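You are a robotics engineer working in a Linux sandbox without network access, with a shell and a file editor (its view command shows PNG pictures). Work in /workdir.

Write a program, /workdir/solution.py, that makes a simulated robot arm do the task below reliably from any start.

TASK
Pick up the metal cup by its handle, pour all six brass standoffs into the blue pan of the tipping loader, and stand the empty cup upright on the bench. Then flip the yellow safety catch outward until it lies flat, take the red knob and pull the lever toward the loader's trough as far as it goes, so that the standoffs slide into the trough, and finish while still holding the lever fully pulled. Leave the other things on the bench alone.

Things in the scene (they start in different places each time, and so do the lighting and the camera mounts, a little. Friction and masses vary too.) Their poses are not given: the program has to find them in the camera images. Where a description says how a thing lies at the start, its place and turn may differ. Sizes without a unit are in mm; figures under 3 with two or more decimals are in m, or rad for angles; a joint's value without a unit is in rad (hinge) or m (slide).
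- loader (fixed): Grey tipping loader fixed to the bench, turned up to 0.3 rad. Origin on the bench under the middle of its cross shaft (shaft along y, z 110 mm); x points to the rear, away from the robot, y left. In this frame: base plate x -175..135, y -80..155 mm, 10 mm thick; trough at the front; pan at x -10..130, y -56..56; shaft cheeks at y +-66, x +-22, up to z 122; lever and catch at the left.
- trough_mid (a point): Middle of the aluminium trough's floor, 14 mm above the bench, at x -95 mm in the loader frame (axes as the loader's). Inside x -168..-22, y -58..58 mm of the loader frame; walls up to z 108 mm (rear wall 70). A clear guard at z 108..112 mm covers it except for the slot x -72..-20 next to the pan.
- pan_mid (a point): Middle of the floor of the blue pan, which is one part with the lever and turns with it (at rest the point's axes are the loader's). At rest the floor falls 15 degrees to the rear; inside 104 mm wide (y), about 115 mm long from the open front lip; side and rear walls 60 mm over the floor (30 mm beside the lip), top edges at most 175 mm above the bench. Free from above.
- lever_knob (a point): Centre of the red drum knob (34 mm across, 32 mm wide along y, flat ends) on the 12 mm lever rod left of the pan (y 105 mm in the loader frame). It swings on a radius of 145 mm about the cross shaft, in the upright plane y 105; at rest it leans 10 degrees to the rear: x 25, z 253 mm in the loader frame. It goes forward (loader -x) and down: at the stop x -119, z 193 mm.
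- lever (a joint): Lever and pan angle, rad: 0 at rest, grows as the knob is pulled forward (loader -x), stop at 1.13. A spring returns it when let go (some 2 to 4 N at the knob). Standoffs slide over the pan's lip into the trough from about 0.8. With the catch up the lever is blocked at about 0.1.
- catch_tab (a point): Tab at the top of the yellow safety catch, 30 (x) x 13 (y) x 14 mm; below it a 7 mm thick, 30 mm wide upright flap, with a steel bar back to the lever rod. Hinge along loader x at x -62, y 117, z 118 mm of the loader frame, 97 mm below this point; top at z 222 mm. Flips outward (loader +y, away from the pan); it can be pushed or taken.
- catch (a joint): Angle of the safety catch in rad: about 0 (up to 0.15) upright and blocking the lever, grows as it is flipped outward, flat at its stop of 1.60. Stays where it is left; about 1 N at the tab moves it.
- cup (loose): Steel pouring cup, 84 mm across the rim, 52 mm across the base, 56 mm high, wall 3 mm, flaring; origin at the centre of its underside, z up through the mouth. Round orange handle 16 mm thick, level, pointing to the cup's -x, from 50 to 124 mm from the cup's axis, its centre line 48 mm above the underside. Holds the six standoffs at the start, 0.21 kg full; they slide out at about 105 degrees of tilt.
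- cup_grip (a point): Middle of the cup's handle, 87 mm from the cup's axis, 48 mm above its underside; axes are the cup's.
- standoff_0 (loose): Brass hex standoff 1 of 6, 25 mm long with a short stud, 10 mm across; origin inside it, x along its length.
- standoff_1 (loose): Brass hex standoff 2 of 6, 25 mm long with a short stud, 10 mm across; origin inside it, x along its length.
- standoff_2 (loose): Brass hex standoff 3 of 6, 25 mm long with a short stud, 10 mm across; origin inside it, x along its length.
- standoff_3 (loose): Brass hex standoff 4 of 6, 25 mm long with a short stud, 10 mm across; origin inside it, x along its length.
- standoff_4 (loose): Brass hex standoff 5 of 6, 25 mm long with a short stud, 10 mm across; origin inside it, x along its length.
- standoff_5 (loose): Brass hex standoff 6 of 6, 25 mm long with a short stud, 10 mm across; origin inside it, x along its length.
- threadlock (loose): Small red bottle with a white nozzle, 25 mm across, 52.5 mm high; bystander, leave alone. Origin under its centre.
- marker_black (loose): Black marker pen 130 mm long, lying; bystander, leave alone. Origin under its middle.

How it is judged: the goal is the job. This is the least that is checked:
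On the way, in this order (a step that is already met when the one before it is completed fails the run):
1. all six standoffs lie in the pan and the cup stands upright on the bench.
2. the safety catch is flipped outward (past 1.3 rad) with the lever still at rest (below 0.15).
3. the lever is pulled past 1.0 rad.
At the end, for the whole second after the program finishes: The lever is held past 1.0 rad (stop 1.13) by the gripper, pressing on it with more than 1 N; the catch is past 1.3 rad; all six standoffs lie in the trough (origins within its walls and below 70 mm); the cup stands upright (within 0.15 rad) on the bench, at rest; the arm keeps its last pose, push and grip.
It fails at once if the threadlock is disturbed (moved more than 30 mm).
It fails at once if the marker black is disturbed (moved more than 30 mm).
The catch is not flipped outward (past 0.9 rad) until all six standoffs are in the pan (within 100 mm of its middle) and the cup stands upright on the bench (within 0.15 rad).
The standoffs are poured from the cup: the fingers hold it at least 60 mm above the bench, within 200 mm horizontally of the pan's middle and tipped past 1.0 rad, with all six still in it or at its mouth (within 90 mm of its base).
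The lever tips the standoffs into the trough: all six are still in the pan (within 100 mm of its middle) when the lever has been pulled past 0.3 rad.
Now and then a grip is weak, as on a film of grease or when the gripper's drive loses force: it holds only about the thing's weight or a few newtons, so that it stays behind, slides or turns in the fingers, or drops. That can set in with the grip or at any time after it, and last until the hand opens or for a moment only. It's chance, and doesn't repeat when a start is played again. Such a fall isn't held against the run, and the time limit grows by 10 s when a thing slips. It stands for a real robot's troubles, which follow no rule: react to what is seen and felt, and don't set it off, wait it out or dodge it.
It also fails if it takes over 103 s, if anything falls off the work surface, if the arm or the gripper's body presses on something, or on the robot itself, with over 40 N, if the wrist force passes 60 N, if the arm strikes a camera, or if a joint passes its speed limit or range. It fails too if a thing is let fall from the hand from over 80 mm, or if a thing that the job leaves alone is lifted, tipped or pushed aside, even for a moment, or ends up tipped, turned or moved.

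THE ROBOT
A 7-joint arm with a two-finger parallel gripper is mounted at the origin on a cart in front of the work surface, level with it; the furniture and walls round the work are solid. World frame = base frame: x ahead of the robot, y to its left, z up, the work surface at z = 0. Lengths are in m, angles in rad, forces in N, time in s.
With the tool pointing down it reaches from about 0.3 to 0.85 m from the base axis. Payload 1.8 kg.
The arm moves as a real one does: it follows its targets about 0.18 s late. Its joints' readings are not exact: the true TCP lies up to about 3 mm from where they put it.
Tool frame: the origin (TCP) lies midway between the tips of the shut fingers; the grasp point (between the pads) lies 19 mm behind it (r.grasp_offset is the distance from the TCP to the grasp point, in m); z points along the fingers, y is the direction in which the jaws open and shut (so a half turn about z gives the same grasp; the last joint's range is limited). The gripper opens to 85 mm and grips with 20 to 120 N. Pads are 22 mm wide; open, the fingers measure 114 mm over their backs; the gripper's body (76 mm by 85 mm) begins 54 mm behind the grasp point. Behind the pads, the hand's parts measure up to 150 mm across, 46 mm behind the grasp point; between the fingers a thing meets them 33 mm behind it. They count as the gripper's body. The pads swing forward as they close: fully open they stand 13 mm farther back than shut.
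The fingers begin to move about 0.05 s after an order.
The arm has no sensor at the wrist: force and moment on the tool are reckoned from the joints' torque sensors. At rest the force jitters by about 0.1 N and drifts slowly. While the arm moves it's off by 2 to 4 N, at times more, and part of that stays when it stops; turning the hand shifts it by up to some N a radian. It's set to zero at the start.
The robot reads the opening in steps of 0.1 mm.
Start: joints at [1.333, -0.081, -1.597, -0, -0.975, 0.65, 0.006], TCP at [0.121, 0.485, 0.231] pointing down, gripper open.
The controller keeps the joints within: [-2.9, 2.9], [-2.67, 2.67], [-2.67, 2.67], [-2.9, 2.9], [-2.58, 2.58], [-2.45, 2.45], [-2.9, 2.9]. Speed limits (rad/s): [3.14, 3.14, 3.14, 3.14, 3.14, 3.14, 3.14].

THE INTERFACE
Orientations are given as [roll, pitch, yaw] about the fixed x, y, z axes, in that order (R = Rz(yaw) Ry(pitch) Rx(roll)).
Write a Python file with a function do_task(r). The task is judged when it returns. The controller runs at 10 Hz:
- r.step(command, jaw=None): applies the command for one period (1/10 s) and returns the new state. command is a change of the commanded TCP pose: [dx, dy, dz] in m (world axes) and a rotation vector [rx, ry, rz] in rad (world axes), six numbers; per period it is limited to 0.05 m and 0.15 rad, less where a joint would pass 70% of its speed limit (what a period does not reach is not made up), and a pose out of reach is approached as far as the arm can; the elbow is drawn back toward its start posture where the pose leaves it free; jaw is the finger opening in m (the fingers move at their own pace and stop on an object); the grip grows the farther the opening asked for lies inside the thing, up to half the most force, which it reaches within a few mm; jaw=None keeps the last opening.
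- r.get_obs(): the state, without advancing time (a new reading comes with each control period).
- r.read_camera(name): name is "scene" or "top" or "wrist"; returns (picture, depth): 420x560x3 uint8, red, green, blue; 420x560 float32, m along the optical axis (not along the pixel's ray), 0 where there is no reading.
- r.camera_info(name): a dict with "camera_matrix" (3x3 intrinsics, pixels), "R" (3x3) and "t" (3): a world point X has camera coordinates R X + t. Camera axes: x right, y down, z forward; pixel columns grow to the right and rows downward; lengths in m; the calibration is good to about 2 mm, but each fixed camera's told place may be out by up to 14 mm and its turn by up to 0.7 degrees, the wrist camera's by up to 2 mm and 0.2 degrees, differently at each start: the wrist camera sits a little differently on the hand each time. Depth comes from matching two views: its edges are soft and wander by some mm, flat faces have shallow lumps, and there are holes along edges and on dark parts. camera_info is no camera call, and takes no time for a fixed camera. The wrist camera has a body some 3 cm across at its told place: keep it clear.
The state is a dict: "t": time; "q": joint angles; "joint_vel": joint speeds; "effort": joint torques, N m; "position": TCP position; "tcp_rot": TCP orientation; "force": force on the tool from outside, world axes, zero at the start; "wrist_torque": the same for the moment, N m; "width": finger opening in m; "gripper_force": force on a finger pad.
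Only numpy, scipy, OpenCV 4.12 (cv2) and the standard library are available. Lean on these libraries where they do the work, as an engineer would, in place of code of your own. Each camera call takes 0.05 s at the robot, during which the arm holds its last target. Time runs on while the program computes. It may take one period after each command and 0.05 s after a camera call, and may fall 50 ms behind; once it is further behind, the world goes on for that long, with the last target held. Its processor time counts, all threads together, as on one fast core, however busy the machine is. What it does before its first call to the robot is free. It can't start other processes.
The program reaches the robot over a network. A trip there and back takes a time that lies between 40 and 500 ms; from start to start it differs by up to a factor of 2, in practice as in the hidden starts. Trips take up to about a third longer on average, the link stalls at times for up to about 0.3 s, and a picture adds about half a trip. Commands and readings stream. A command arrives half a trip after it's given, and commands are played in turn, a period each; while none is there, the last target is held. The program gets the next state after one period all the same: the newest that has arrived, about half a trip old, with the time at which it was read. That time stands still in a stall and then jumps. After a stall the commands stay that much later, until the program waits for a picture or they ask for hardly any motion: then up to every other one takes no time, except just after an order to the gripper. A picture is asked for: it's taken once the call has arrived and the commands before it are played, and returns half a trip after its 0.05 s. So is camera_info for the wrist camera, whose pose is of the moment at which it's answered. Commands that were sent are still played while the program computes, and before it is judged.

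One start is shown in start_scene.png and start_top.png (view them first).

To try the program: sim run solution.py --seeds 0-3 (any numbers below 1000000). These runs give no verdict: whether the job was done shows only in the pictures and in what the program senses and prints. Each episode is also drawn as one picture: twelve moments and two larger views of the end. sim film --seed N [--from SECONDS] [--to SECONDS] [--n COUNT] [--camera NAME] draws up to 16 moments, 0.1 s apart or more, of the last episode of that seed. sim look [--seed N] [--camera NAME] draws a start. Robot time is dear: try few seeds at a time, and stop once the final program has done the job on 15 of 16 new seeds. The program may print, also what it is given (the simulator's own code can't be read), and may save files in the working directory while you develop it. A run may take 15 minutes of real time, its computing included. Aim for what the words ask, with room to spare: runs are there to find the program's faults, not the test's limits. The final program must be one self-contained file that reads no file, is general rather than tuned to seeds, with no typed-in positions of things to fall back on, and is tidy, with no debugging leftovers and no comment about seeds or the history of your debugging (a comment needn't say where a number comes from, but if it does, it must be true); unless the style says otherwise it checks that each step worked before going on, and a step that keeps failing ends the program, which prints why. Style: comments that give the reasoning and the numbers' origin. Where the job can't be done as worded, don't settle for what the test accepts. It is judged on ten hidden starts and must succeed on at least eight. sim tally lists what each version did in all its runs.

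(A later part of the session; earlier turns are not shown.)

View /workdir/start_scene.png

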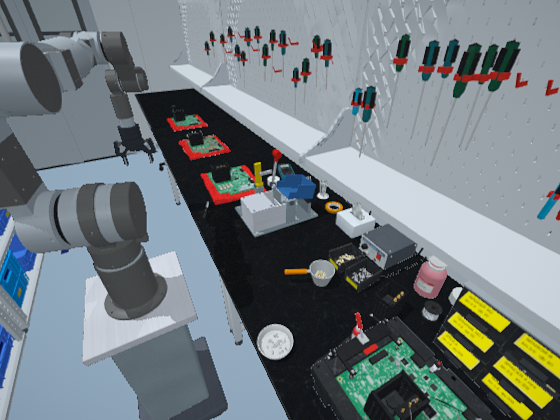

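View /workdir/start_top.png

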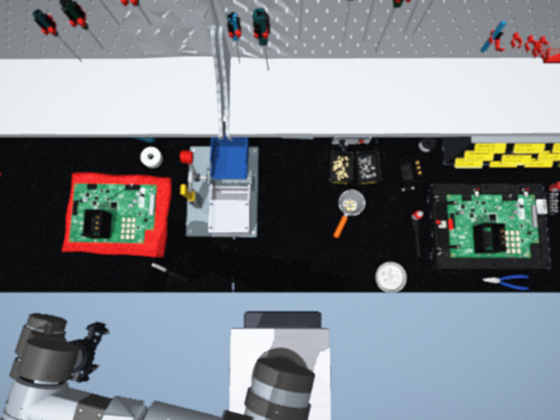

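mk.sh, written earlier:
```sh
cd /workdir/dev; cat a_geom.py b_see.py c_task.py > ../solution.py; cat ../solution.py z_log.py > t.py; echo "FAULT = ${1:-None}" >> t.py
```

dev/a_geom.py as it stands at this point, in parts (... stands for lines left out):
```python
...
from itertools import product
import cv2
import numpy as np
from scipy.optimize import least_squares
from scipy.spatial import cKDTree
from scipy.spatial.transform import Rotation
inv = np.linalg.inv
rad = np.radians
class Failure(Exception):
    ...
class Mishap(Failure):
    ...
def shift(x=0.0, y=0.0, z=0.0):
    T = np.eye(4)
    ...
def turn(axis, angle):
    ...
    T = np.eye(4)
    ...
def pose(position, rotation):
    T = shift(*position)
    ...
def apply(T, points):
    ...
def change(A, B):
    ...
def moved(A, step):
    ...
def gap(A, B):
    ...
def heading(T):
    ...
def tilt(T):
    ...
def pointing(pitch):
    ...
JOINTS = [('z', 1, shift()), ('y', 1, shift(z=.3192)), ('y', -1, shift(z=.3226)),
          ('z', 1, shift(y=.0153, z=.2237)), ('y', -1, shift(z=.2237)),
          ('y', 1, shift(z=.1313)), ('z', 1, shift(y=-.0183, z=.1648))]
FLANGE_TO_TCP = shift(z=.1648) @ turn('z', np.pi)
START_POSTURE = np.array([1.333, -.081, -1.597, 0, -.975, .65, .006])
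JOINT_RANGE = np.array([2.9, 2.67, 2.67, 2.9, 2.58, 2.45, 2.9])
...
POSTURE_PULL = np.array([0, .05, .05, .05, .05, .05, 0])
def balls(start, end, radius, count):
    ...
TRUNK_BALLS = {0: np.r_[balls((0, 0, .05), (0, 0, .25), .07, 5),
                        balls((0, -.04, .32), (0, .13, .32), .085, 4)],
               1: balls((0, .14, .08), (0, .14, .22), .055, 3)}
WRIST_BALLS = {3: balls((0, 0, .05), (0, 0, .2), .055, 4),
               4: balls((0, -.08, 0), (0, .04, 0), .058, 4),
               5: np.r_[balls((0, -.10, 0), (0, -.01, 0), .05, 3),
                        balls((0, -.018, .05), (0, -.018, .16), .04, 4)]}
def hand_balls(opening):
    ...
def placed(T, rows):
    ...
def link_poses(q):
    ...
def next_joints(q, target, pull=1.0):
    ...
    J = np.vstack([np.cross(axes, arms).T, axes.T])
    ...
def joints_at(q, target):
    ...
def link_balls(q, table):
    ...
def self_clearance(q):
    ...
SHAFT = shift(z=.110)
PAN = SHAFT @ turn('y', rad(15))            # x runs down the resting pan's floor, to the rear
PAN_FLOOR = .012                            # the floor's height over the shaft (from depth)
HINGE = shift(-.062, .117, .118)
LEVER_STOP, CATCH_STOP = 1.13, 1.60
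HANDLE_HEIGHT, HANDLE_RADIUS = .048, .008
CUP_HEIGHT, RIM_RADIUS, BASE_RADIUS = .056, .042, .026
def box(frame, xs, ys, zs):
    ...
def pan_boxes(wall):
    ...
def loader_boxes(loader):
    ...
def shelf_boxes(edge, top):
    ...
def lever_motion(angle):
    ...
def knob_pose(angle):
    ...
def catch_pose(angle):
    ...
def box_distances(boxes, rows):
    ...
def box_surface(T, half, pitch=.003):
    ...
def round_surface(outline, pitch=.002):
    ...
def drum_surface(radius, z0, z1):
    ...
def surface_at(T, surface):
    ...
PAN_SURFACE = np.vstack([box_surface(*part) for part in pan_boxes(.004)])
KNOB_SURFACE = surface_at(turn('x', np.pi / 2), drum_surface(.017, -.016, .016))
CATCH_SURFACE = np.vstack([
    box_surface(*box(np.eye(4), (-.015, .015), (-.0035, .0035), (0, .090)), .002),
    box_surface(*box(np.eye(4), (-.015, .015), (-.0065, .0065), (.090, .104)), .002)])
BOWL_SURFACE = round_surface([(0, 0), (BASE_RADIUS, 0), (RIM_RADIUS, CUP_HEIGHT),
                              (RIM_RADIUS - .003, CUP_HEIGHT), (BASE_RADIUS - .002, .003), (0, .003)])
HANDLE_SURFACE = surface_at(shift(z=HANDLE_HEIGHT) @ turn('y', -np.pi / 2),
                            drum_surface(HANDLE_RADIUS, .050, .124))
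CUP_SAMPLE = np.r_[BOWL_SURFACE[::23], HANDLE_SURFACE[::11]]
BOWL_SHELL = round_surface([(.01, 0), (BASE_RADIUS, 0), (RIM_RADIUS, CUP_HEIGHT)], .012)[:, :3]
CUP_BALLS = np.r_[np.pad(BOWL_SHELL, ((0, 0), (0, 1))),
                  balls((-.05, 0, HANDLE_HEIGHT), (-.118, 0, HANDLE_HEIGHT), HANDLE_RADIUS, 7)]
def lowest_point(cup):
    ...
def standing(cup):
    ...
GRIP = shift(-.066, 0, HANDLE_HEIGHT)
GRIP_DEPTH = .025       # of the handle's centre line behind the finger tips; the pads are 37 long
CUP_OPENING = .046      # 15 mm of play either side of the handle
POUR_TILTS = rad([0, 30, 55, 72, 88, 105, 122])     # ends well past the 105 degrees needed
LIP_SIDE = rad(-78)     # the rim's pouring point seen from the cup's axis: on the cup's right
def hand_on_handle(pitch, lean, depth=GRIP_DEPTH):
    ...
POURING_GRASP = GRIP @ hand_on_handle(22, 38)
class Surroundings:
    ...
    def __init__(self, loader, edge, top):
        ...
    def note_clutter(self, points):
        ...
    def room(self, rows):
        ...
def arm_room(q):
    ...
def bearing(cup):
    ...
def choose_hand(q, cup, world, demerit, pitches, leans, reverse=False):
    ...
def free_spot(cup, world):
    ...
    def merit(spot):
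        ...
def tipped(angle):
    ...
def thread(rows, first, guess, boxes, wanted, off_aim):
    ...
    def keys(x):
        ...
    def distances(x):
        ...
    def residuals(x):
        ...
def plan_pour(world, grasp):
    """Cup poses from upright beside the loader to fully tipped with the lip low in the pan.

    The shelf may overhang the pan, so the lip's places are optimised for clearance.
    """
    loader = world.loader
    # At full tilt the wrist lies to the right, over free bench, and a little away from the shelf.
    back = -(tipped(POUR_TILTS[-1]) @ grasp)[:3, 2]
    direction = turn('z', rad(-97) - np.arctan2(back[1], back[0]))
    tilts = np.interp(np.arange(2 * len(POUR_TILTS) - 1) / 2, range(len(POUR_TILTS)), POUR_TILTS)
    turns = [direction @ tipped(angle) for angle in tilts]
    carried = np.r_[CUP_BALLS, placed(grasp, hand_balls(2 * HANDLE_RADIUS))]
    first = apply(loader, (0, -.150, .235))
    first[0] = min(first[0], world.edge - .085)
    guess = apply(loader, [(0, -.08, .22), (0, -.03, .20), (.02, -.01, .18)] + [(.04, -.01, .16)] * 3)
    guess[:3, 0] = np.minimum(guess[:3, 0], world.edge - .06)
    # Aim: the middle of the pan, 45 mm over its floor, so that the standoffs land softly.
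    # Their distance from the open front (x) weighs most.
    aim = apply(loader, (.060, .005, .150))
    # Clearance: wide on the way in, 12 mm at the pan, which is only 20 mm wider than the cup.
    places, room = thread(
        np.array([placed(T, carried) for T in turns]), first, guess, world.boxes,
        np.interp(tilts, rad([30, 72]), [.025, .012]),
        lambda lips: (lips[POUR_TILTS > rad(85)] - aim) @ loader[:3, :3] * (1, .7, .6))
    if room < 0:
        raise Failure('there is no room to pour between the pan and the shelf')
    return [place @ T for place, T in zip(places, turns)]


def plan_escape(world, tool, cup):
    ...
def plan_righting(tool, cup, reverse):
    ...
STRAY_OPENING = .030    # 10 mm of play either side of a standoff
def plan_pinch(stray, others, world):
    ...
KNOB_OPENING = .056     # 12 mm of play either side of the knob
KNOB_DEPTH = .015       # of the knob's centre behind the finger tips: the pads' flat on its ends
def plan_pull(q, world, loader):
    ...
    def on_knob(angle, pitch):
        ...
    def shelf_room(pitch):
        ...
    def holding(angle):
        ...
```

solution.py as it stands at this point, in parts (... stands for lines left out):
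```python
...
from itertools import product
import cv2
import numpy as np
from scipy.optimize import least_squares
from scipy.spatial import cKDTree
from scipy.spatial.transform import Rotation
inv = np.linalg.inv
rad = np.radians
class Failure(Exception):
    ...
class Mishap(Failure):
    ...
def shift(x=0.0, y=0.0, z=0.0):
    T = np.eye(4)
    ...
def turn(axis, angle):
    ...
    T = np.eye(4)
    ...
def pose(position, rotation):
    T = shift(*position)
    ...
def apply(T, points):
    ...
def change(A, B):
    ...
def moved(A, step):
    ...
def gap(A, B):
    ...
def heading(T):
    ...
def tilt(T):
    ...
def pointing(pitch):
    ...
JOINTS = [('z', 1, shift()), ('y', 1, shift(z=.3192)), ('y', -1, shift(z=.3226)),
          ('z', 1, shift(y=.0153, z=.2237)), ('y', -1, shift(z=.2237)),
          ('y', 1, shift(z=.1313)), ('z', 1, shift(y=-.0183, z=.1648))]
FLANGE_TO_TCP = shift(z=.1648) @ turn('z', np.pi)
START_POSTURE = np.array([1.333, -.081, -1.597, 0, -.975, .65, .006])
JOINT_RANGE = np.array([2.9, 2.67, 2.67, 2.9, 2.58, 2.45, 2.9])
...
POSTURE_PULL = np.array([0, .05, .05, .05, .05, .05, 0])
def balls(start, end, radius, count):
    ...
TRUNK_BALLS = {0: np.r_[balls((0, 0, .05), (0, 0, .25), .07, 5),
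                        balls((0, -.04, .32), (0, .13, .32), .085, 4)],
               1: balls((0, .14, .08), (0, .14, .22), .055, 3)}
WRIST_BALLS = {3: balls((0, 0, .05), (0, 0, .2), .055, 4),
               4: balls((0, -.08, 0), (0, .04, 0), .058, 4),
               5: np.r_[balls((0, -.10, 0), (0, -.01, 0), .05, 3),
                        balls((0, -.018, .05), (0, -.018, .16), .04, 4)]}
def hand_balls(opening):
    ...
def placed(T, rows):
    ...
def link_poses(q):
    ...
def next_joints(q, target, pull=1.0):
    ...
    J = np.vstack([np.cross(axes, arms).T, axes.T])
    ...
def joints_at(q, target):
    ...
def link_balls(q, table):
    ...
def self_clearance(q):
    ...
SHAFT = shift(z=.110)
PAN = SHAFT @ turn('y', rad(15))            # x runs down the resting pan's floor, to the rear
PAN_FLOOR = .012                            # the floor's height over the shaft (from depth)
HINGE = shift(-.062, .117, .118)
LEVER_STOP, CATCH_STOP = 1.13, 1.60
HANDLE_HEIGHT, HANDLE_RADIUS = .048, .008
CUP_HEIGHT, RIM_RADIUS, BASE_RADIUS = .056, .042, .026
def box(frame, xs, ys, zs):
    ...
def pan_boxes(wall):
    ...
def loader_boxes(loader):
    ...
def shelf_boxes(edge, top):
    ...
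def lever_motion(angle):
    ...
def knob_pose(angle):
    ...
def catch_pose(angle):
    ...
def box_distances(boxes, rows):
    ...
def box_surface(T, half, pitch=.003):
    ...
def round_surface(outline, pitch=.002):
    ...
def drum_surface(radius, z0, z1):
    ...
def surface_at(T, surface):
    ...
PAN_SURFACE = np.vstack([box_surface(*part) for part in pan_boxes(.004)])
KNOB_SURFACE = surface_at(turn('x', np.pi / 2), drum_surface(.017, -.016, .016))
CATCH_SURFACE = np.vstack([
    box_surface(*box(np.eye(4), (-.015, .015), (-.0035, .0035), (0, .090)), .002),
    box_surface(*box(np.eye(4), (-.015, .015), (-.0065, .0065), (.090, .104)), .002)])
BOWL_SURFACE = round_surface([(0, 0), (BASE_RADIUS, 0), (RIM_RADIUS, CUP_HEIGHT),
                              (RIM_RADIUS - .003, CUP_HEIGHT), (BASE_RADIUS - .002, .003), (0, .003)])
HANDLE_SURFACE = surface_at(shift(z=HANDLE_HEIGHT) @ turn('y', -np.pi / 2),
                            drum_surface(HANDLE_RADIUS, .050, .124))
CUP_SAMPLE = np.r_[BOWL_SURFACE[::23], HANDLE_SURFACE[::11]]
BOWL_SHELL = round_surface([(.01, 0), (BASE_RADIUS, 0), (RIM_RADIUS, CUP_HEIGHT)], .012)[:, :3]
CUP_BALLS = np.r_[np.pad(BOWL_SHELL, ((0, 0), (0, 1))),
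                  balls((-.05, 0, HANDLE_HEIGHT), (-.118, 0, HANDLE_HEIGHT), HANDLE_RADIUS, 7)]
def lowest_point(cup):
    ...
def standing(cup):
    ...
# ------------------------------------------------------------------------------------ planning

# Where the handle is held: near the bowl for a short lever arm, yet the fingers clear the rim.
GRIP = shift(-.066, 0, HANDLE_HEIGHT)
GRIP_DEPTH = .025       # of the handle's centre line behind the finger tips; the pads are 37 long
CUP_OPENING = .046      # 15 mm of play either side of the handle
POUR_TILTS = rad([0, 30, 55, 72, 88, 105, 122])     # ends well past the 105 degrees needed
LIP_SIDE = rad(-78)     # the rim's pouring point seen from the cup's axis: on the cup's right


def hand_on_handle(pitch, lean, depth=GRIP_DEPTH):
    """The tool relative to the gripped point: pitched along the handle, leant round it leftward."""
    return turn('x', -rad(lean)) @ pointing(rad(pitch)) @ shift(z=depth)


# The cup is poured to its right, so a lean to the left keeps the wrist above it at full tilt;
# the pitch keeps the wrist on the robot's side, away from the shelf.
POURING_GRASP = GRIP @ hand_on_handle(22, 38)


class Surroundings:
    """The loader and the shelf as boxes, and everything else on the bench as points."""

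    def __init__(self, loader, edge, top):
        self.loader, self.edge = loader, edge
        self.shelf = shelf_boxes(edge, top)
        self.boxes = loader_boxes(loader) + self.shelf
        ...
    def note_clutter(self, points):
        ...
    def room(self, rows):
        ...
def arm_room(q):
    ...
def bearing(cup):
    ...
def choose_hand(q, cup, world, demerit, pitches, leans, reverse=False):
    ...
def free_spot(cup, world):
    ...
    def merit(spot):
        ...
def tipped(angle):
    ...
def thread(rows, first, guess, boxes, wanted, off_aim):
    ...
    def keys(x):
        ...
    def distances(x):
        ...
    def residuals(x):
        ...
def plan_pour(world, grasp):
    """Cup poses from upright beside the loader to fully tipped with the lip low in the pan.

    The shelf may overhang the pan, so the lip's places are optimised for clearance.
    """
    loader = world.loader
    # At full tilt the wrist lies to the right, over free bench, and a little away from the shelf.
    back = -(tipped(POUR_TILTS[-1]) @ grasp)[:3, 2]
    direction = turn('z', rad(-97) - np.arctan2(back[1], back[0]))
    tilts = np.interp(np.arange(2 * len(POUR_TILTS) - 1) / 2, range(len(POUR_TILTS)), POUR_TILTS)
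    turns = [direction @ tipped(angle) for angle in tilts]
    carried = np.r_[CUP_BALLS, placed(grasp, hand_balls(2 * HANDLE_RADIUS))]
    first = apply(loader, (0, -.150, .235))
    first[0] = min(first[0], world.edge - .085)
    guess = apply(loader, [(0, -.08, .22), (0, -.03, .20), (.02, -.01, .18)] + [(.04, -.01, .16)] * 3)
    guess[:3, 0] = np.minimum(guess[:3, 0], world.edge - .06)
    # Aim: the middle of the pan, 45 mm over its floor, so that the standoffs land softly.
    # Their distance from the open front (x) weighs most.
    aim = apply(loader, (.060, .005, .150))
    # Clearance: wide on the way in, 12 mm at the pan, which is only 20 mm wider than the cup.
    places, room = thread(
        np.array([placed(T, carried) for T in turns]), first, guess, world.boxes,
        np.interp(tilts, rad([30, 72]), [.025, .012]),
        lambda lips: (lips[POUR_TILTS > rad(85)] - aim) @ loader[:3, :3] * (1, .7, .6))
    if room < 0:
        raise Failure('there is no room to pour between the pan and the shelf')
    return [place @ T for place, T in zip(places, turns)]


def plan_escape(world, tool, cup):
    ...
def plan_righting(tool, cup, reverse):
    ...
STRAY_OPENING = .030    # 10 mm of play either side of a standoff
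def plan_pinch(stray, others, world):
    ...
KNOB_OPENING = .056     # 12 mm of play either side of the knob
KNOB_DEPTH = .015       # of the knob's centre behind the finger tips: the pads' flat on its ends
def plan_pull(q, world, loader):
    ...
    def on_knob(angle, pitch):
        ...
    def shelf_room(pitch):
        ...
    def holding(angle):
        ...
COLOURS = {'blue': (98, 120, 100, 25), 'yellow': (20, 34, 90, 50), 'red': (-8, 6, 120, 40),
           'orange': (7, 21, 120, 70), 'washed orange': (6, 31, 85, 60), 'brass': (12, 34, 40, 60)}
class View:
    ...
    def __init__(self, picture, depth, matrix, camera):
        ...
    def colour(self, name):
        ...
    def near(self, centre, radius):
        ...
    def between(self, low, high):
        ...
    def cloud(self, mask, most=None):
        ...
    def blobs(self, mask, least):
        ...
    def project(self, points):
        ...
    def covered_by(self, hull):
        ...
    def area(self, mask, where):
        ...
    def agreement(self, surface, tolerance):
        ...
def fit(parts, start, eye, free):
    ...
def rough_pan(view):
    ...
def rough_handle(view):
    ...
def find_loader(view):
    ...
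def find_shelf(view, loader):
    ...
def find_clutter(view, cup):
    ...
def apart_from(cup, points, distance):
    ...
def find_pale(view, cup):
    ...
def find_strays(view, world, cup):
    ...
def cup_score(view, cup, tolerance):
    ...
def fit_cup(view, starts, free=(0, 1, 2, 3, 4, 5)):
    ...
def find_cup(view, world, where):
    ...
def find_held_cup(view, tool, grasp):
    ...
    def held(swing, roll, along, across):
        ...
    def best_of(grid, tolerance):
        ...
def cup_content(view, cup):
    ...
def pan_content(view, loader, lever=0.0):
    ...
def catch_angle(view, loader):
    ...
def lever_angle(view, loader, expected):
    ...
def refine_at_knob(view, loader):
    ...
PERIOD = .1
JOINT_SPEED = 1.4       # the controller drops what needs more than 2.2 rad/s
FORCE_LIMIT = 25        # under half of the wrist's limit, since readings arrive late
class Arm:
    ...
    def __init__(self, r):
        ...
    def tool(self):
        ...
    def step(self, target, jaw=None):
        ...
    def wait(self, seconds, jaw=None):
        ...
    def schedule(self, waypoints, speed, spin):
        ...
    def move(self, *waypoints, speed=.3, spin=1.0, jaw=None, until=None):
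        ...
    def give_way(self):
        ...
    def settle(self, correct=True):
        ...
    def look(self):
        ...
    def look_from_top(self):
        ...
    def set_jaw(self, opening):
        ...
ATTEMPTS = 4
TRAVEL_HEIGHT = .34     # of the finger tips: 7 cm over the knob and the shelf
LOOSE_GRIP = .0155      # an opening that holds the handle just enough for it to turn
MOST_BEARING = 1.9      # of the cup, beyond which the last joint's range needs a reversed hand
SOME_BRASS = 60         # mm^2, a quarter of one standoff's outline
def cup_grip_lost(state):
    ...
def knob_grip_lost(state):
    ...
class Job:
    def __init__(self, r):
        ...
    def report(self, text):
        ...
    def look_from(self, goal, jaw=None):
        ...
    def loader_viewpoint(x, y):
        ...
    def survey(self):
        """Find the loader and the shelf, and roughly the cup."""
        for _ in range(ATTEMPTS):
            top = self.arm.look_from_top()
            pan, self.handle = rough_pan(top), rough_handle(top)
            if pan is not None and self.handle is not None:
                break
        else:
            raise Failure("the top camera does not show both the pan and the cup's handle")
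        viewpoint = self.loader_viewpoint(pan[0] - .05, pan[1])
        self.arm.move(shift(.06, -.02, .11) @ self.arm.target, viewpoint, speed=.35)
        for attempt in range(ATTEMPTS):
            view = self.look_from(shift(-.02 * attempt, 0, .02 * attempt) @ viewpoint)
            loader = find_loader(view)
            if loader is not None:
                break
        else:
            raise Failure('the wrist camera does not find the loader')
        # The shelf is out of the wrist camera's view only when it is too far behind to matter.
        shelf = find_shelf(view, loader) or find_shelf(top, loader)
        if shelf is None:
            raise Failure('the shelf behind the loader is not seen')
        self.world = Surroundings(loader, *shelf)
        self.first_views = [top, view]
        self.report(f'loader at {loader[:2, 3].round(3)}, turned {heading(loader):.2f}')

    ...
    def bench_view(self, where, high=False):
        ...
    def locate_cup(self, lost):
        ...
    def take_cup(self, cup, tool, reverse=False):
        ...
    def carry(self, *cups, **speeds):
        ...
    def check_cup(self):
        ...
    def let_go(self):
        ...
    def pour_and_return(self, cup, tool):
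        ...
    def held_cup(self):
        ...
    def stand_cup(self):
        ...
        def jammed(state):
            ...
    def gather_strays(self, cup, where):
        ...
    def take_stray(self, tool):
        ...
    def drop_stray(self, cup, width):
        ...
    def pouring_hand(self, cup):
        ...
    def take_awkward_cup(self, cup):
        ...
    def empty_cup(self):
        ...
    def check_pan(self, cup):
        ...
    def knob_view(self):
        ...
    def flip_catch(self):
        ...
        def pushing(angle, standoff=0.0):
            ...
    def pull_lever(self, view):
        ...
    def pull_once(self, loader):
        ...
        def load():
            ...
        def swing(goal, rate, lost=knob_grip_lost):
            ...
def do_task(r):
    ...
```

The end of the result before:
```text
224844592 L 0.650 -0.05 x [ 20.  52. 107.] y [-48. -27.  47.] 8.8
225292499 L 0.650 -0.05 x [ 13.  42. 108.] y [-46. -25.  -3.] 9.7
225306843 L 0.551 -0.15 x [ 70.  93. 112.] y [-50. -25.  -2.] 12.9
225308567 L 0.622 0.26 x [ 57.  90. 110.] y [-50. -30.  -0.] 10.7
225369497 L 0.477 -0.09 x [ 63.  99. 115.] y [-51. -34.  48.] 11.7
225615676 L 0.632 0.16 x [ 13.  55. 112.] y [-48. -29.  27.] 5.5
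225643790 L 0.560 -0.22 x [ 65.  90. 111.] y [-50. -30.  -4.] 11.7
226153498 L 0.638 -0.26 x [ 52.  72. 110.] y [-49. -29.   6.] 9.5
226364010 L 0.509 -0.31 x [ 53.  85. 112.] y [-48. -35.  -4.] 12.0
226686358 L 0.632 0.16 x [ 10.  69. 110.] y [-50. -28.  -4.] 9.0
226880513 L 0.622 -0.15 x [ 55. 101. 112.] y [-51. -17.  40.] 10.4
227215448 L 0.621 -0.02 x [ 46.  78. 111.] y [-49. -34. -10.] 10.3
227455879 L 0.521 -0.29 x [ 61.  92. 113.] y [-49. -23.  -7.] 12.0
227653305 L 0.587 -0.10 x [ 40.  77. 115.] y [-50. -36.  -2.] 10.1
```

```bash
cd /workdir/dev; cat > off8.py <<'E'
import sys;sys.path.insert(0,'..')
import solution as S
from solution import *
import time
np.set_printoptions(precision=0,suppress=True,linewidth=220)
src=open('../solution.py').read()
def variant(*reps):
    s=src
    for a,b in reps:
        assert a in s,a
        s=s.replace(a,b)
    d={};exec(s,d);return d
cases=[((.6504,.126,-.05),(12,34)),((.6504,.126,-.05),(2,38)),((.632,.091,.16),(12,38)),((.634,.167,.2),(22,38)),((.645,.1,.28),(2,38)),((.64,.07,-.26),(22,34)),((.6,.1,.1),(22,38))]
V={'now':[], 'az88':[('rad(-97)','rad(-88)')],'az80':[('rad(-97)','rad(-80)')],'az88 w':[('rad(-97)','rad(-88)'),('(1, .7, .6)','(1.3, .5, .4)')],
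'az88 90':[('rad(-97)','rad(-88)'),('LIP_SIDE = rad(-78)','LIP_SIDE = rad(-90)')],'az88 66':[('rad(-97)','rad(-88)'),('LIP_SIDE = rad(-78)','LIP_SIDE = rad(-66)')],
'guess':[('rad(-97)','rad(-88)'),("[(0, -.08, .22), (0, -.03, .20), (.02, -.01, .18)] + [(.04, -.01, .16)] * 3","[(0, -.08, .22), (0, -.04, .19), (.02, -.03, .16)] + [(.05, -.015, .145)] * 3")]}
for n,r in V.items():
  d=variant(*r);print(n)
  for (x,y,a),(p,b) in cases:
    L=shift(x,y)@turn('z',a);w=d['Surroundings'](L,.711,.27);g=GRIP@hand_on_handle(p,b)
    try:path=d['plan_pour'](w,g)
    except Exception as e:print(e);continue
    carried=np.r_[CUP_BALLS,placed(g,hand_balls(.016))]
    D=np.array([box_distances(w.boxes,placed(P,carried)).min(1) for P in path])
    q=joints_at(START_POSTURE,Job.loader_viewpoint(x,y))
    for P in path:q=joints_at(q,P@g)
    wb=link_balls(q,WRIST_BALLS)
    lip=lambda T:apply(inv(L)@T@turn('z',d['LIP_SIDE']),(.042,0,.056))*1000
    m=(inv(L)@path[-1])[:2,2]
    print('  ',x,a,p,b,lip(path[8]),lip(path[10]),lip(path[12]),'psi %.0f'%np.degrees(np.arctan2(m[1],m[0])),'cl %.1f shelf %.1f'%(D.min()*1000,D[:,-2].min()*1000),'wrist shelf %.0f low %.0f'%(box_distances(w.shelf,wb).min()*1000,(wb[:,2]-wb[:,3]).min()*1000))
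E
OMP_NUM_THREADS=1 python3 off8.py
```

```text
now
   0.6504 -0.05 12 34 [ 27. -16. 153.] [ 21.  -8. 134.] [ 37.   1. 134.] psi -89 cl 7.1 shelf 7.1 wrist shelf 70 low 92
   0.6504 -0.05 2 38 [ 21. -13. 160.] [ 16.  -2. 151.] [ 37.   1. 136.] psi -100 cl 6.3 shelf 6.3 wrist shelf 70 low 104
   0.632 0.16 12 38 [ 43. -17. 151.] [ 39.  -3. 160.] [ 45.   9. 145.] psi -102 cl 10.0 shelf 10.0 wrist shelf 77 low 122
   0.634 0.2 22 38 [ 50. -17. 146.] [ 38.  -7. 155.] [ 39.  11. 143.] psi -94 cl 9.6 shelf 9.6 wrist shelf 77 low 128
   0.645 0.28 2 38 [ 23.  12. 171.] [ 29.  14. 160.] [ 40.  14. 146.] psi -118 cl 8.9 shelf 8.9 wrist shelf 75 low 114
   0.64 -0.26 22 34 [ 37.  -9. 156.] [ 35.  -9. 150.] [ 37.  -7. 143.] psi -67 cl 7.7 shelf 7.7 wrist shelf 75 low 107
   0.6 0.1 22 38 [ 61.  -1. 167.] [ 60.   3. 153.] [ 60.   5. 151.] psi -88 cl 11.6 shelf 13.7 wrist shelf 87 low 136
az88
   0.6504 -0.05 12 34 [ 24.  -1. 162.] [  2.  -1. 170.] [ 15.   0. 138.] psi -80 cl 3.1 shelf 3.1 wrist shelf 40 low 94
   0.6504 -0.05 2 38 [ 16.  -4. 166.] [  5.  -1. 179.] [ 16.   1. 137.] psi -91 cl 3.1 shelf 3.1 wrist shelf 41 low 105
   0.632 0.16 12 38 [ 39. -15. 158.] [ 25.  14. 167.] [ 27.  13. 139.] psi -93 cl 6.9 shelf 6.9 wrist shelf 46 low 116
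   0.634 0.2 22 38 [ 47. -17. 151.] [ 27.  15. 168.] [ 18.  21. 142.] psi -85 cl 6.6 shelf 6.6 wrist shelf 49 low 126
   0.645 0.28 2 38 [ 25.  15. 171.] [ 17.  26. 173.] [ 21.  20. 146.] psi -109 cl 7.2 shelf 7.2 wrist shelf 47 low 114
   0.64 -0.26 22 34 [ 40.  -9. 154.] [ 17. -18. 164.] [ 20. -13. 137.] psi -58 cl 4.6 shelf 4.6 wrist shelf 42 low 101
   0.6 0.1 22 38 [ 60.  -0. 169.] [ 53.   4. 156.] [ 46.   8. 148.] psi -79 cl 10.5 shelf 10.5 wrist shelf 52 low 132
az80
there is no room to pour between the pan and the shelf
there is no room to pour between the pan and the shelf
   0.632 0.16 12 38 [ 34.   7. 170.] [ 10.  21. 162.] [ 14.  18. 134.] psi -85 cl 4.1 shelf 4.1 wrist shelf 14 low 110
there is no room to pour between the pan and the shelf
   0.645 0.28 2 38 [ 25.  14. 172.] [  7.  27. 185.] [  8.  26. 141.] psi -101 cl 2.9 shelf 2.9 wrist shelf 17 low 109
   0.64 -0.26 22 34 [ 39. -10. 160.] [  3. -25. 173.] [  5. -24. 134.] psi -50 cl 0.6 shelf 0.6 wrist shelf 12 low 98
   0.6 0.1 22 38 [ 56.  -1. 169.] [ 37.   7. 157.] [ 29.  11. 139.] psi -71 cl 8.0 shelf 8.0 wrist shelf 22 low 124
az88 w
there is no room to pour between the pan and the shelf
there is no room to pour between the pan and the shelf
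   0.632 0.16 12 38 [ 40. -16. 157.] [ 31.  27. 173.] [ 27.  34. 164.] psi -93 cl 7.1 shelf 7.1 wrist shelf 50 low 140
   0.634 0.2 22 38 [ 47. -17. 151.] [ 30.  21. 170.] [ 22.  39. 171.] psi -85 cl 5.8 shelf 5.8 wrist shelf 50 low 153
   0.645 0.28 2 38 [ 27.  15. 171.] [ 19.  26. 177.] [ 26.  15. 140.] psi -109 cl 3.4 shelf 3.4 wrist shelf 42 low 108
   0.64 -0.26 22 34 [ 47. -26. 153.] [ 28. -47. 171.] [ 19. -25. 145.] psi -58 cl 4.6 shelf 4.6 wrist shelf 45 low 109
   0.6 0.1 22 38 [ 59.  -3. 169.] [ 54.   6. 157.] [ 46.  11. 151.] psi -79 cl 10.2 shelf 10.2 wrist shelf 52 low 135
az88 90
   0.6504 -0.05 12 34 [ 24.  -1. 156.] [  7.  -0. 160.] [ 13.   0. 143.] psi -73 cl 4.7 shelf 4.7 wrist shelf 45 low 80
   0.6504 -0.05 2 38 [ 21.  -3. 160.] [  8.  -1. 164.] [ 15.  -0. 138.] psi -83 cl 6.0 shelf 6.0 wrist shelf 43 low 97
   0.632 0.16 12 38 [ 43. -17. 153.] [ 29.  11. 166.] [ 27.  10. 143.] psi -85 cl 8.0 shelf 8.0 wrist shelf 46 low 101
   0.634 0.2 22 38 [ 39.  -4. 164.] [ 27.  14. 158.] [ 22.  18. 142.] psi -77 cl 7.3 shelf 7.3 wrist shelf 45 low 99
   0.645 0.28 2 38 [ 24.  15. 170.] [ 21.  21. 162.] [ 22.  26. 153.] psi -102 cl 8.0 shelf 8.0 wrist shelf 47 low 111
   0.64 -0.26 22 34 [ 41.  -8. 153.] [ 18. -17. 150.] [ 24. -11. 140.] psi -51 cl 4.4 shelf 4.4 wrist shelf 44 low 75
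   0.6 0.1 22 38 [ 60.  -0. 169.] [ 57.   4. 157.] [ 47.   5. 166.] psi -72 cl 11.1 shelf 11.1 wrist shelf 49 low 121
az88 66
   0.6504 -0.05 12 34 [ 17.  -6. 168.] [ -0.  -2. 180.] [ 13.   0. 141.] psi -87 cl 2.3 shelf 2.3 wrist shelf 39 low 109
   0.6504 -0.05 2 38 [ 10.  -3. 180.] [ -4.  -2. 163.] [ 20.   1. 135.] psi -98 cl 3.1 shelf 3.1 wrist shelf 36 low 105
   0.632 0.16 12 38 [ 34.  -1. 168.] [ 20.  17. 168.] [ 27.  13. 140.] psi -100 cl 6.6 shelf 6.6 wrist shelf 46 low 128
   0.634 0.2 22 38 [ 42. -16. 152.] [ 24.  16. 170.] [ 15.  23. 152.] psi -93 cl 6.4 shelf 6.4 wrist shelf 53 low 156
   0.645 0.28 2 38 [ 19.  14. 178.] [ 10.  25. 171.] [ 23.  20. 147.] psi -117 cl 6.6 shelf 6.6 wrist shelf 44 low 116
   0.64 -0.26 22 34 [ 40. -12. 156.] [ 15. -20. 169.] [ 19. -17. 136.] psi -65 cl 3.8 shelf 3.8 wrist shelf 42 low 121
   0.6 0.1 22 38 [ 60.   1. 168.] [ 49.   5. 158.] [ 44.   8. 148.] psi -87 cl 10.3 shelf 10.3 wrist shelf 54 low 153
guess
   0.6504 -0.05 12 34 [ 20.  -2. 160.] [  0.  -1. 134.] [ 25.  -1. 133.] psi -80 cl 2.9 shelf 2.9 wrist shelf 32 low 88
   0.6504 -0.05 2 38 [ 14.  -3. 169.] [  1.  -1. 157.] [ 19.   1. 134.] psi -91 cl 3.6 shelf 3.6 wrist shelf 39 low 102
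   0.632 0.16 12 38 [ 43.  -2. 165.] [ 24.  11. 163.] [ 27.  11. 138.] psi -93 cl 4.9 shelf 4.9 wrist shelf 46 low 115
   0.634 0.2 22 38 [ 34.   9. 168.] [ 24.  16. 161.] [ 20.  15. 135.] psi -85 cl 6.3 shelf 6.3 wrist shelf 46 low 120
   0.645 0.28 2 38 [ 24.  15. 172.] [ 15.  26. 168.] [ 23.  15. 141.] psi -109 cl 6.3 shelf 6.3 wrist shelf 44 low 109
   0.64 -0.26 22 34 [ 40.  -9. 153.] [ 16. -18. 164.] [ 20. -12. 136.] psi -58 cl 4.2 shelf 4.2 wrist shelf 41 low 101
   0.6 0.1 22 38 [ 61.  -0. 168.] [ 53.   3. 155.] [ 46.   8. 148.] psi -79 cl 10.5 shelf 10.5 wrist shelf 52 low 132
```

```bash
cd /workdir/dev; python3 - <<'E'
s=open('off8.py').read()
i=s.index("V={");j=s.index("for n,r in V")
s=s[:i]+"V={f'{a} {l}':[('rad(-97)',f'rad({a})'),('LIP_SIDE = rad(-78)',f'LIP_SIDE = rad({l})')] for a,l in ((-103,-78),(-109,-78),(-103,-90),(-109,-90),(-115,-90),(-112,-100))}\n"+s[j:]
open('off8.py','w').write(s)
E
OMP_NUM_THREADS=1 python3 off8.py
```

```text
-103 -78
   0.6504 -0.05 12 34 [ 33. -16. 150.] [ 33.  -9. 143.] [ 45.   2. 140.] psi -95 cl 8.6 shelf 8.6 wrist shelf 77 low 98
   0.6504 -0.05 2 38 [ 24. -14. 155.] [ 30.  -8. 148.] [ 45.   4. 140.] psi -106 cl 8.6 shelf 8.6 wrist shelf 77 low 109
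   0.632 0.16 12 38 [ 48. -20. 150.] [ 50.  -5. 151.] [ 56.   5. 142.] psi -108 cl 10.3 shelf 10.3 wrist shelf 82 low 120
   0.634 0.2 22 38 [ 53. -19. 144.] [ 50.  -8. 147.] [ 53.   7. 146.] psi -100 cl 10.9 shelf 11.1 wrist shelf 79 low 131
   0.645 0.28 2 38 [ 26. -10. 160.] [ 37.   0. 149.] [ 51.  10. 140.] psi -124 cl 9.3 shelf 9.3 wrist shelf 80 low 110
   0.64 -0.26 22 34 [ 55. -20. 145.] [ 48.  -8. 147.] [ 50. -10. 146.] psi -73 cl 10.5 shelf 10.5 wrist shelf 80 low 111
   0.6 0.1 22 38 [ 60.  -2. 166.] [ 60.   3. 153.] [ 60.   5. 150.] psi -94 cl 11.6 shelf 13.8 wrist shelf 104 low 136
-109 -78
   0.6504 -0.05 12 34 [ 41. -17. 145.] [ 46. -10. 144.] [ 52.  -1. 139.] psi -101 cl 10.3 shelf 10.3 wrist shelf 86 low 99
   0.6504 -0.05 2 38 [ 31. -16. 151.] [ 41.  -9. 144.] [ 55.   9. 139.] psi -112 cl 9.4 shelf 9.4 wrist shelf 80 low 110
   0.632 0.16 12 38 [ 55. -19. 145.] [ 59.  -5. 146.] [ 60.   4. 140.] psi -114 cl 11.1 shelf 11.1 wrist shelf 94 low 119
   0.634 0.2 22 38 [ 59. -20. 144.] [ 60.  -8. 145.] [ 59.   4. 141.] psi -106 cl 11.2 shelf 11.5 wrist shelf 90 low 127
   0.645 0.28 2 38 [ 34. -13. 152.] [ 48.   1. 144.] [ 54.   6. 140.] psi -130 cl 9.1 shelf 9.1 wrist shelf 90 low 111
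   0.64 -0.26 22 34 [ 57. -19. 144.] [ 57.  -9. 143.] [ 47.  -5. 146.] psi -79 cl 10.6 shelf 11.3 wrist shelf 98 low 113
   0.6 0.1 22 38 [ 61.  -2. 164.] [ 60.   3. 153.] [ 60.   5. 150.] psi -100 cl 11.7 shelf 14.1 wrist shelf 121 low 137
-103 -90
   0.6504 -0.05 12 34 [ 41. -17. 146.] [ 40.  -9. 146.] [ 35.  -3. 145.] psi -88 cl 9.6 shelf 10.1 wrist shelf 89 low 85
   0.6504 -0.05 2 38 [ 32. -15. 150.] [ 36.  -8. 148.] [ 40. -10. 144.] psi -98 cl 9.5 shelf 9.5 wrist shelf 83 low 104
   0.632 0.16 12 38 [ 55. -20. 145.] [ 55.  -8. 145.] [ 49.   1. 151.] psi -100 cl 10.9 shelf 11.2 wrist shelf 89 low 110
   0.634 0.2 22 38 [ 57. -17. 145.] [ 56.  -9. 146.] [ 51.   4. 149.] psi -92 cl 11.1 shelf 11.5 wrist shelf 84 low 108
   0.645 0.28 2 38 [ 33. -17. 151.] [ 40.  -8. 144.] [ 39.  15. 151.] psi -117 cl 9.8 shelf 9.8 wrist shelf 92 low 112
   0.64 -0.26 22 34 [ 59. -20. 145.] [ 56. -18. 147.] [ 53. -19. 145.] psi -66 cl 10.8 shelf 11.2 wrist shelf 85 low 83
   0.6 0.1 22 38 [ 61.   1. 168.] [ 59.   4. 154.] [ 54.   5. 158.] psi -87 cl 11.2 shelf 12.8 wrist shelf 111 low 117
-109 -90
   0.6504 -0.05 12 34 [ 48. -17. 143.] [ 50. -10. 141.] [ 40.  -7. 144.] psi -94 cl 9.9 shelf 10.2 wrist shelf 99 low 86
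   0.6504 -0.05 2 38 [ 38. -18. 146.] [ 46. -10. 141.] [ 42. -13. 142.] psi -104 cl 10.5 shelf 10.5 wrist shelf 96 low 104
   0.632 0.16 12 38 [ 58. -20. 145.] [ 58.  -8. 142.] [ 48.   8. 152.] psi -106 cl 10.0 shelf 10.9 wrist shelf 106 low 113
   0.634 0.2 22 38 [ 56. -19. 145.] [ 58.  -9. 144.] [ 49.   4. 151.] psi -98 cl 10.0 shelf 10.5 wrist shelf 101 low 112
   0.645 0.28 2 38 [ 41. -17. 148.] [ 49.  -6. 143.] [ 38.  17. 151.] psi -123 cl 8.9 shelf 8.9 wrist shelf 107 low 113
   0.64 -0.26 22 34 [ 55. -19. 145.] [ 47. -14. 150.] [ 46. -20. 151.] psi -72 cl 10.4 shelf 10.4 wrist shelf 105 low 91
   0.6 0.1 22 38 [ 61.  -1. 166.] [ 60.   3. 154.] [ 59.   4. 156.] psi -93 cl 11.6 shelf 12.9 wrist shelf 123 low 116
-115 -90
   0.6504 -0.05 12 34 [ 56. -20. 142.] [ 57.  -9. 140.] [ 42. -16. 143.] psi -100 cl 9.4 shelf 9.9 wrist shelf 112 low 88
   0.6504 -0.05 2 38 [ 44. -21. 146.] [ 56. -10. 139.] [ 48.   6. 144.] psi -110 cl 2.9 shelf 5.8 wrist shelf 100 low 108
   0.632 0.16 12 38 [ 58. -20. 145.] [ 58.  -8. 141.] [ 47.   8. 152.] psi -112 cl 9.9 shelf 10.8 wrist shelf 121 low 114
   0.634 0.2 22 38 [ 56. -20. 145.] [ 58.  -8. 142.] [ 48.   9. 152.] psi -104 cl 9.8 shelf 10.9 wrist shelf 118 low 114
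   0.645 0.28 2 38 [ 45. -17. 146.] [ 46.  -8. 145.] [ 37.  17. 151.] psi -129 cl 9.2 shelf 9.4 wrist shelf 121 low 115
   0.64 -0.26 22 34 [ 55. -18. 145.] [ 47.  -8. 150.] [ 40.  -1. 151.] psi -78 cl 10.7 shelf 10.9 wrist shelf 121 low 93
   0.6 0.1 22 38 [ 60.  -2. 165.] [ 60.   3. 153.] [ 60.   4. 154.] psi -99 cl 11.6 shelf 13.5 wrist shelf 138 low 115
-112 -100
   0.6504 -0.05 12 34 [ 46. -16. 143.] [ 43. -10. 145.] [ 29. -21. 150.] psi -92 cl 9.9 shelf 10.3 wrist shelf 118 low 74
   0.6504 -0.05 2 38 [ 49. -19. 144.] [ 47. -10. 141.] [ 33. -15. 149.] psi -101 cl 8.7 shelf 9.7 wrist shelf 110 low 99
   0.632 0.16 12 38 [ 56. -20. 144.] [ 56.  -9. 142.] [ 40.  10. 163.] psi -103 cl 9.7 shelf 10.5 wrist shelf 120 low 105
   0.634 0.2 22 38 [ 54. -18. 144.] [ 54.  -8. 146.] [ 42. -16. 154.] psi -96 cl 9.9 shelf 10.4 wrist shelf 114 low 89
   0.645 0.28 2 38 [ 50. -19. 144.] [ 44.  -8. 143.] [ 32.  19. 160.] psi -120 cl 8.6 shelf 9.7 wrist shelf 119 low 110
   0.64 -0.26 22 34 [ 43. -19. 153.] [ 41. -22. 156.] [ 46. -27. 154.] psi -70 cl 10.3 shelf 10.8 wrist shelf 118 low 68
   0.6 0.1 22 38 [ 60.  -1. 167.] [ 56.   4. 157.] [ 54.   4. 170.] psi -90 cl 11.1 shelf 13.7 wrist shelf 134 low 104
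```

```bash
cd /workdir/dev; python3 - <<'E'
s=open('a_geom.py').read()
s=s.replace('''    # At full tilt the wrist lies to the right, over free bench, and a little away from the shelf.
    back = -(tipped(POUR_TILTS[-1]) @ grasp)[:3, 2]
    direction = turn('z', rad(-97) - np.arctan2(back[1], back[0]))
''','''    # At full tilt the wrist lies to the right, over free bench. Its camera is then at the
    # shelf's height, so the nearer the shelf, the more the wrist is swung toward the robot.
    wrist_side = rad(np.interp(world.edge - loader[0, 3], (.07, .13), (-109, -97)))
    back = -(tipped(POUR_TILTS[-1]) @ grasp)[:3, 2]
    direction = turn('z', wrist_side - np.arctan2(back[1], back[0]))
''')
s=s.replace('''    # Aim: the middle of the pan, 45 mm over its floor, so that the standoffs land softly.
    # Their distance from the open front (x) weighs most.
    aim = apply(loader, (.060, .005, .150))
''','''    # Aim: 45 mm over the middle of the floor, for a soft landing; the standoffs fly some
    # 25 mm on from the lip. Their distance from the open front (x) weighs most.
    aim = apply(loader, (.062, -.020, .150)) - .025 * direction[:3, 0]
''')
s=s.replace("LIP_SIDE = rad(-78)","LIP_SIDE = rad(-82)")
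open('a_geom.py','w').write(s)
E
sh mk.sh; OMP_NUM_THREADS=1 python3 off1.py | awk '{print $1,$3,$4,$5,$8,$9,$10,$11,$12,$13,$14,$15,$16,$17}' | sort -k8,8 | head -8;  OMP_NUM_THREADS=1 python3 off1.py | grep -o 'cl [0-9.]*\|fixt [0-9.]*\|low [0-9.]*\|wr [0-9.]*\|no room.*' | sort | awk '!s[$1]++'; cd ..; sim run dev/t.py --seeds 5,43,52,53 --film | grep -v 'DBG in hand\|^     \['
```

```text
seed 5: ran (47.33 s, 1.09 s of it while the program computed)
  peaks (forces smoothed over 0.04 s; joint_speed as a share of its limit): {'wrist_N': 20.65, 'joint_speed': 0.38}
  printed:
      3.5 s  loader at [0.65  0.126], turned -0.05
      6.2 s  DBG cup [ 0.4807 -0.2499  0.0004] yaw 0.31 tilt 0.00 content 953
      6.2 s  DBG grasp [[ 0.2079 -0.547  -0.8109]
     18.9 s  poured
     29.0 s  DBG cup [ 0.4799 -0.2505  0.0005] yaw 0.31 tilt 0.00 content 0
     29.0 s  the empty cup stands on the bench
     31.9 s  the pan holds 10.8 cm^3 of brass
     38.9 s  the catch lies flat (1.60 rad)
     41.3 s  DBG pitch [ 0.1984 -0.0095 -0.9801] [ 0.8007 -0.0382 -0.5978]
     45.9 s  lever at 1.13 rad, pulled with 7 N DBG [ 7.3723 -3.2635 -5.3154] [-0.001   0.0009  0.0012]
     45.9 s  done
    /workdir/dev/logs/227860006.pkl
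seed 43: ran (45.73 s, 1.04 s of it while the program computed)
  peaks (forces smoothed over 0.04 s; joint_speed as a share of its limit): {'wrist_N': 14.67, 'joint_speed': 0.43}
  printed:
      3.4 s  loader at [ 0.541 -0.072], turned 0.19
      5.5 s  DBG cup [ 0.5251 -0.3413  0.0012] yaw -0.72 tilt 0.00 content 978
      5.5 s  DBG grasp [[ 0.2079 -0.6022 -0.7708]
     17.7 s  poured
     28.1 s  DBG cup [ 0.5242 -0.3421  0.0014] yaw -0.75 tilt 0.00 content 0
     28.1 s  the empty cup stands on the bench
     30.3 s  the pan holds 9.9 cm^3 of brass
     36.9 s  the catch lies flat (1.60 rad)
     39.7 s  DBG pitch [-0.3822 -0.0745 -0.9211] [ 0.4962  0.0967 -0.8628]
     44.3 s  lever at 1.11 rad, pulled with 8 N DBG [ 9.7412  4.4928 -7.366 ] [ 0.0005  0.0017 -0.0013]
     44.3 s  done
    /workdir/dev/logs/227855322.pkl
seed 52: ran (45.61 s, 1.12 s of it while the program computed)
  peaks (forces smoothed over 0.04 s; joint_speed as a share of its limit): {'wrist_N': 22.87, 'joint_speed': 0.42}
  printed:
      3.5 s  loader at [0.636 0.054], turned -0.24
      5.5 s  DBG cup [ 0.5279 -0.1951 -0.001 ] yaw 0.04 tilt 0.00 content 891
      5.5 s  DBG grasp [[ 0.3746 -0.5708 -0.7306]
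     17.9 s  poured
     27.4 s  DBG cup [ 0.5273 -0.1947 -0.0008] yaw 0.04 tilt 0.00 content 0
     27.4 s  the empty cup stands on the bench
     29.8 s  the pan holds 11.0 cm^3 of brass
     37.2 s  the catch lies flat (1.59 rad)
     39.7 s  DBG pitch [ 0.287  -0.0703 -0.9553] [ 0.8327 -0.2038 -0.5148]
     44.2 s  lever at 1.13 rad, pulled with 12 N DBG [ 1.8093 -3.1835 -1.7773] [ 0.0018 -0.     -0.0009]
     44.2 s  done
    /workdir/dev/logs/227877949.pkl
seed 53: ran (47.6 s, 1.17 s of it while the program computed)
  peaks (forces smoothed over 0.04 s; joint_speed as a share of its limit): {'wrist_N': 19.58, 'joint_speed': 0.4}
  printed:
      3.3 s  loader at [0.635 0.15 ], turned 0.25
      5.8 s  DBG cup [ 0.5494 -0.2052 -0.0002] yaw 0.08 tilt 0.00 content 912
      5.8 s  DBG grasp [[ 0.3746 -0.5708 -0.7306]
     18.2 s  poured
     28.8 s  DBG cup [ 0.5491 -0.206   0.0001] yaw 0.07 tilt 0.00 content 0
     28.8 s  the empty cup stands on the bench
     31.6 s  the pan holds 9.3 cm^3 of brass
     38.5 s  the catch lies flat (1.60 rad)
     41.7 s  DBG pitch [-0.2866 -0.072  -0.9553] [ 0.6468  0.1624 -0.7452]
     46.2 s  lever at 1.13 rad, pulled with 9 N DBG [ 8.9377 -5.7794 -5.1327] [ 0.0012  0.0015 -0.002 ]
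     46.2 s  done
    /workdir/dev/logs/227856953.pkl
seed 5 drawn, picture: /workdir/pics/film_27_5.png
seed 43 drawn, picture: /workdir/pics/film_27_43.png
seed 52 drawn, picture: /workdir/pics/film_27_52.png
seed 53 drawn, picture: /workdir/pics/film_27_53.png
4 run
Traceback (most recent call last):
  File "/workdir/dev/off1.py", line 12, in <module>
    T=choose_hand(q,C,w,POURING_GRASP,(-8,2,12,22),(34,38,44));g=inv(C)@T;path=plan_pour(w,g)
  File "/workdir/dev/../solution.py", line 356, in choose_hand
    cost = demerit(inv(cup) @ tool) + 30 * (GRIP_DEPTH - depth) + 100 * max(.014 - room, 0)
           ~~~~~~~^^^^^^^^^^^^^^^^^
TypeError: 'numpy.ndarray' object is not callable
Traceback (most recent call last):
  File "/workdir/dev/off1.py", line 12, in <module>
    T=choose_hand(q,C,w,POURING_GRASP,(-8,2,12,22),(34,38,44));g=inv(C)@T;path=plan_pour(w,g)
  File "/workdir/dev/../solution.py", line 356, in choose_hand
    cost = demerit(inv(cup) @ tool) + 30 * (GRIP_DEPTH - depth) + 100 * max(.014 - room, 0)
           ~~~~~~~^^^^^^^^^^^^^^^^^
TypeError: 'numpy.ndarray' object is not callable
```

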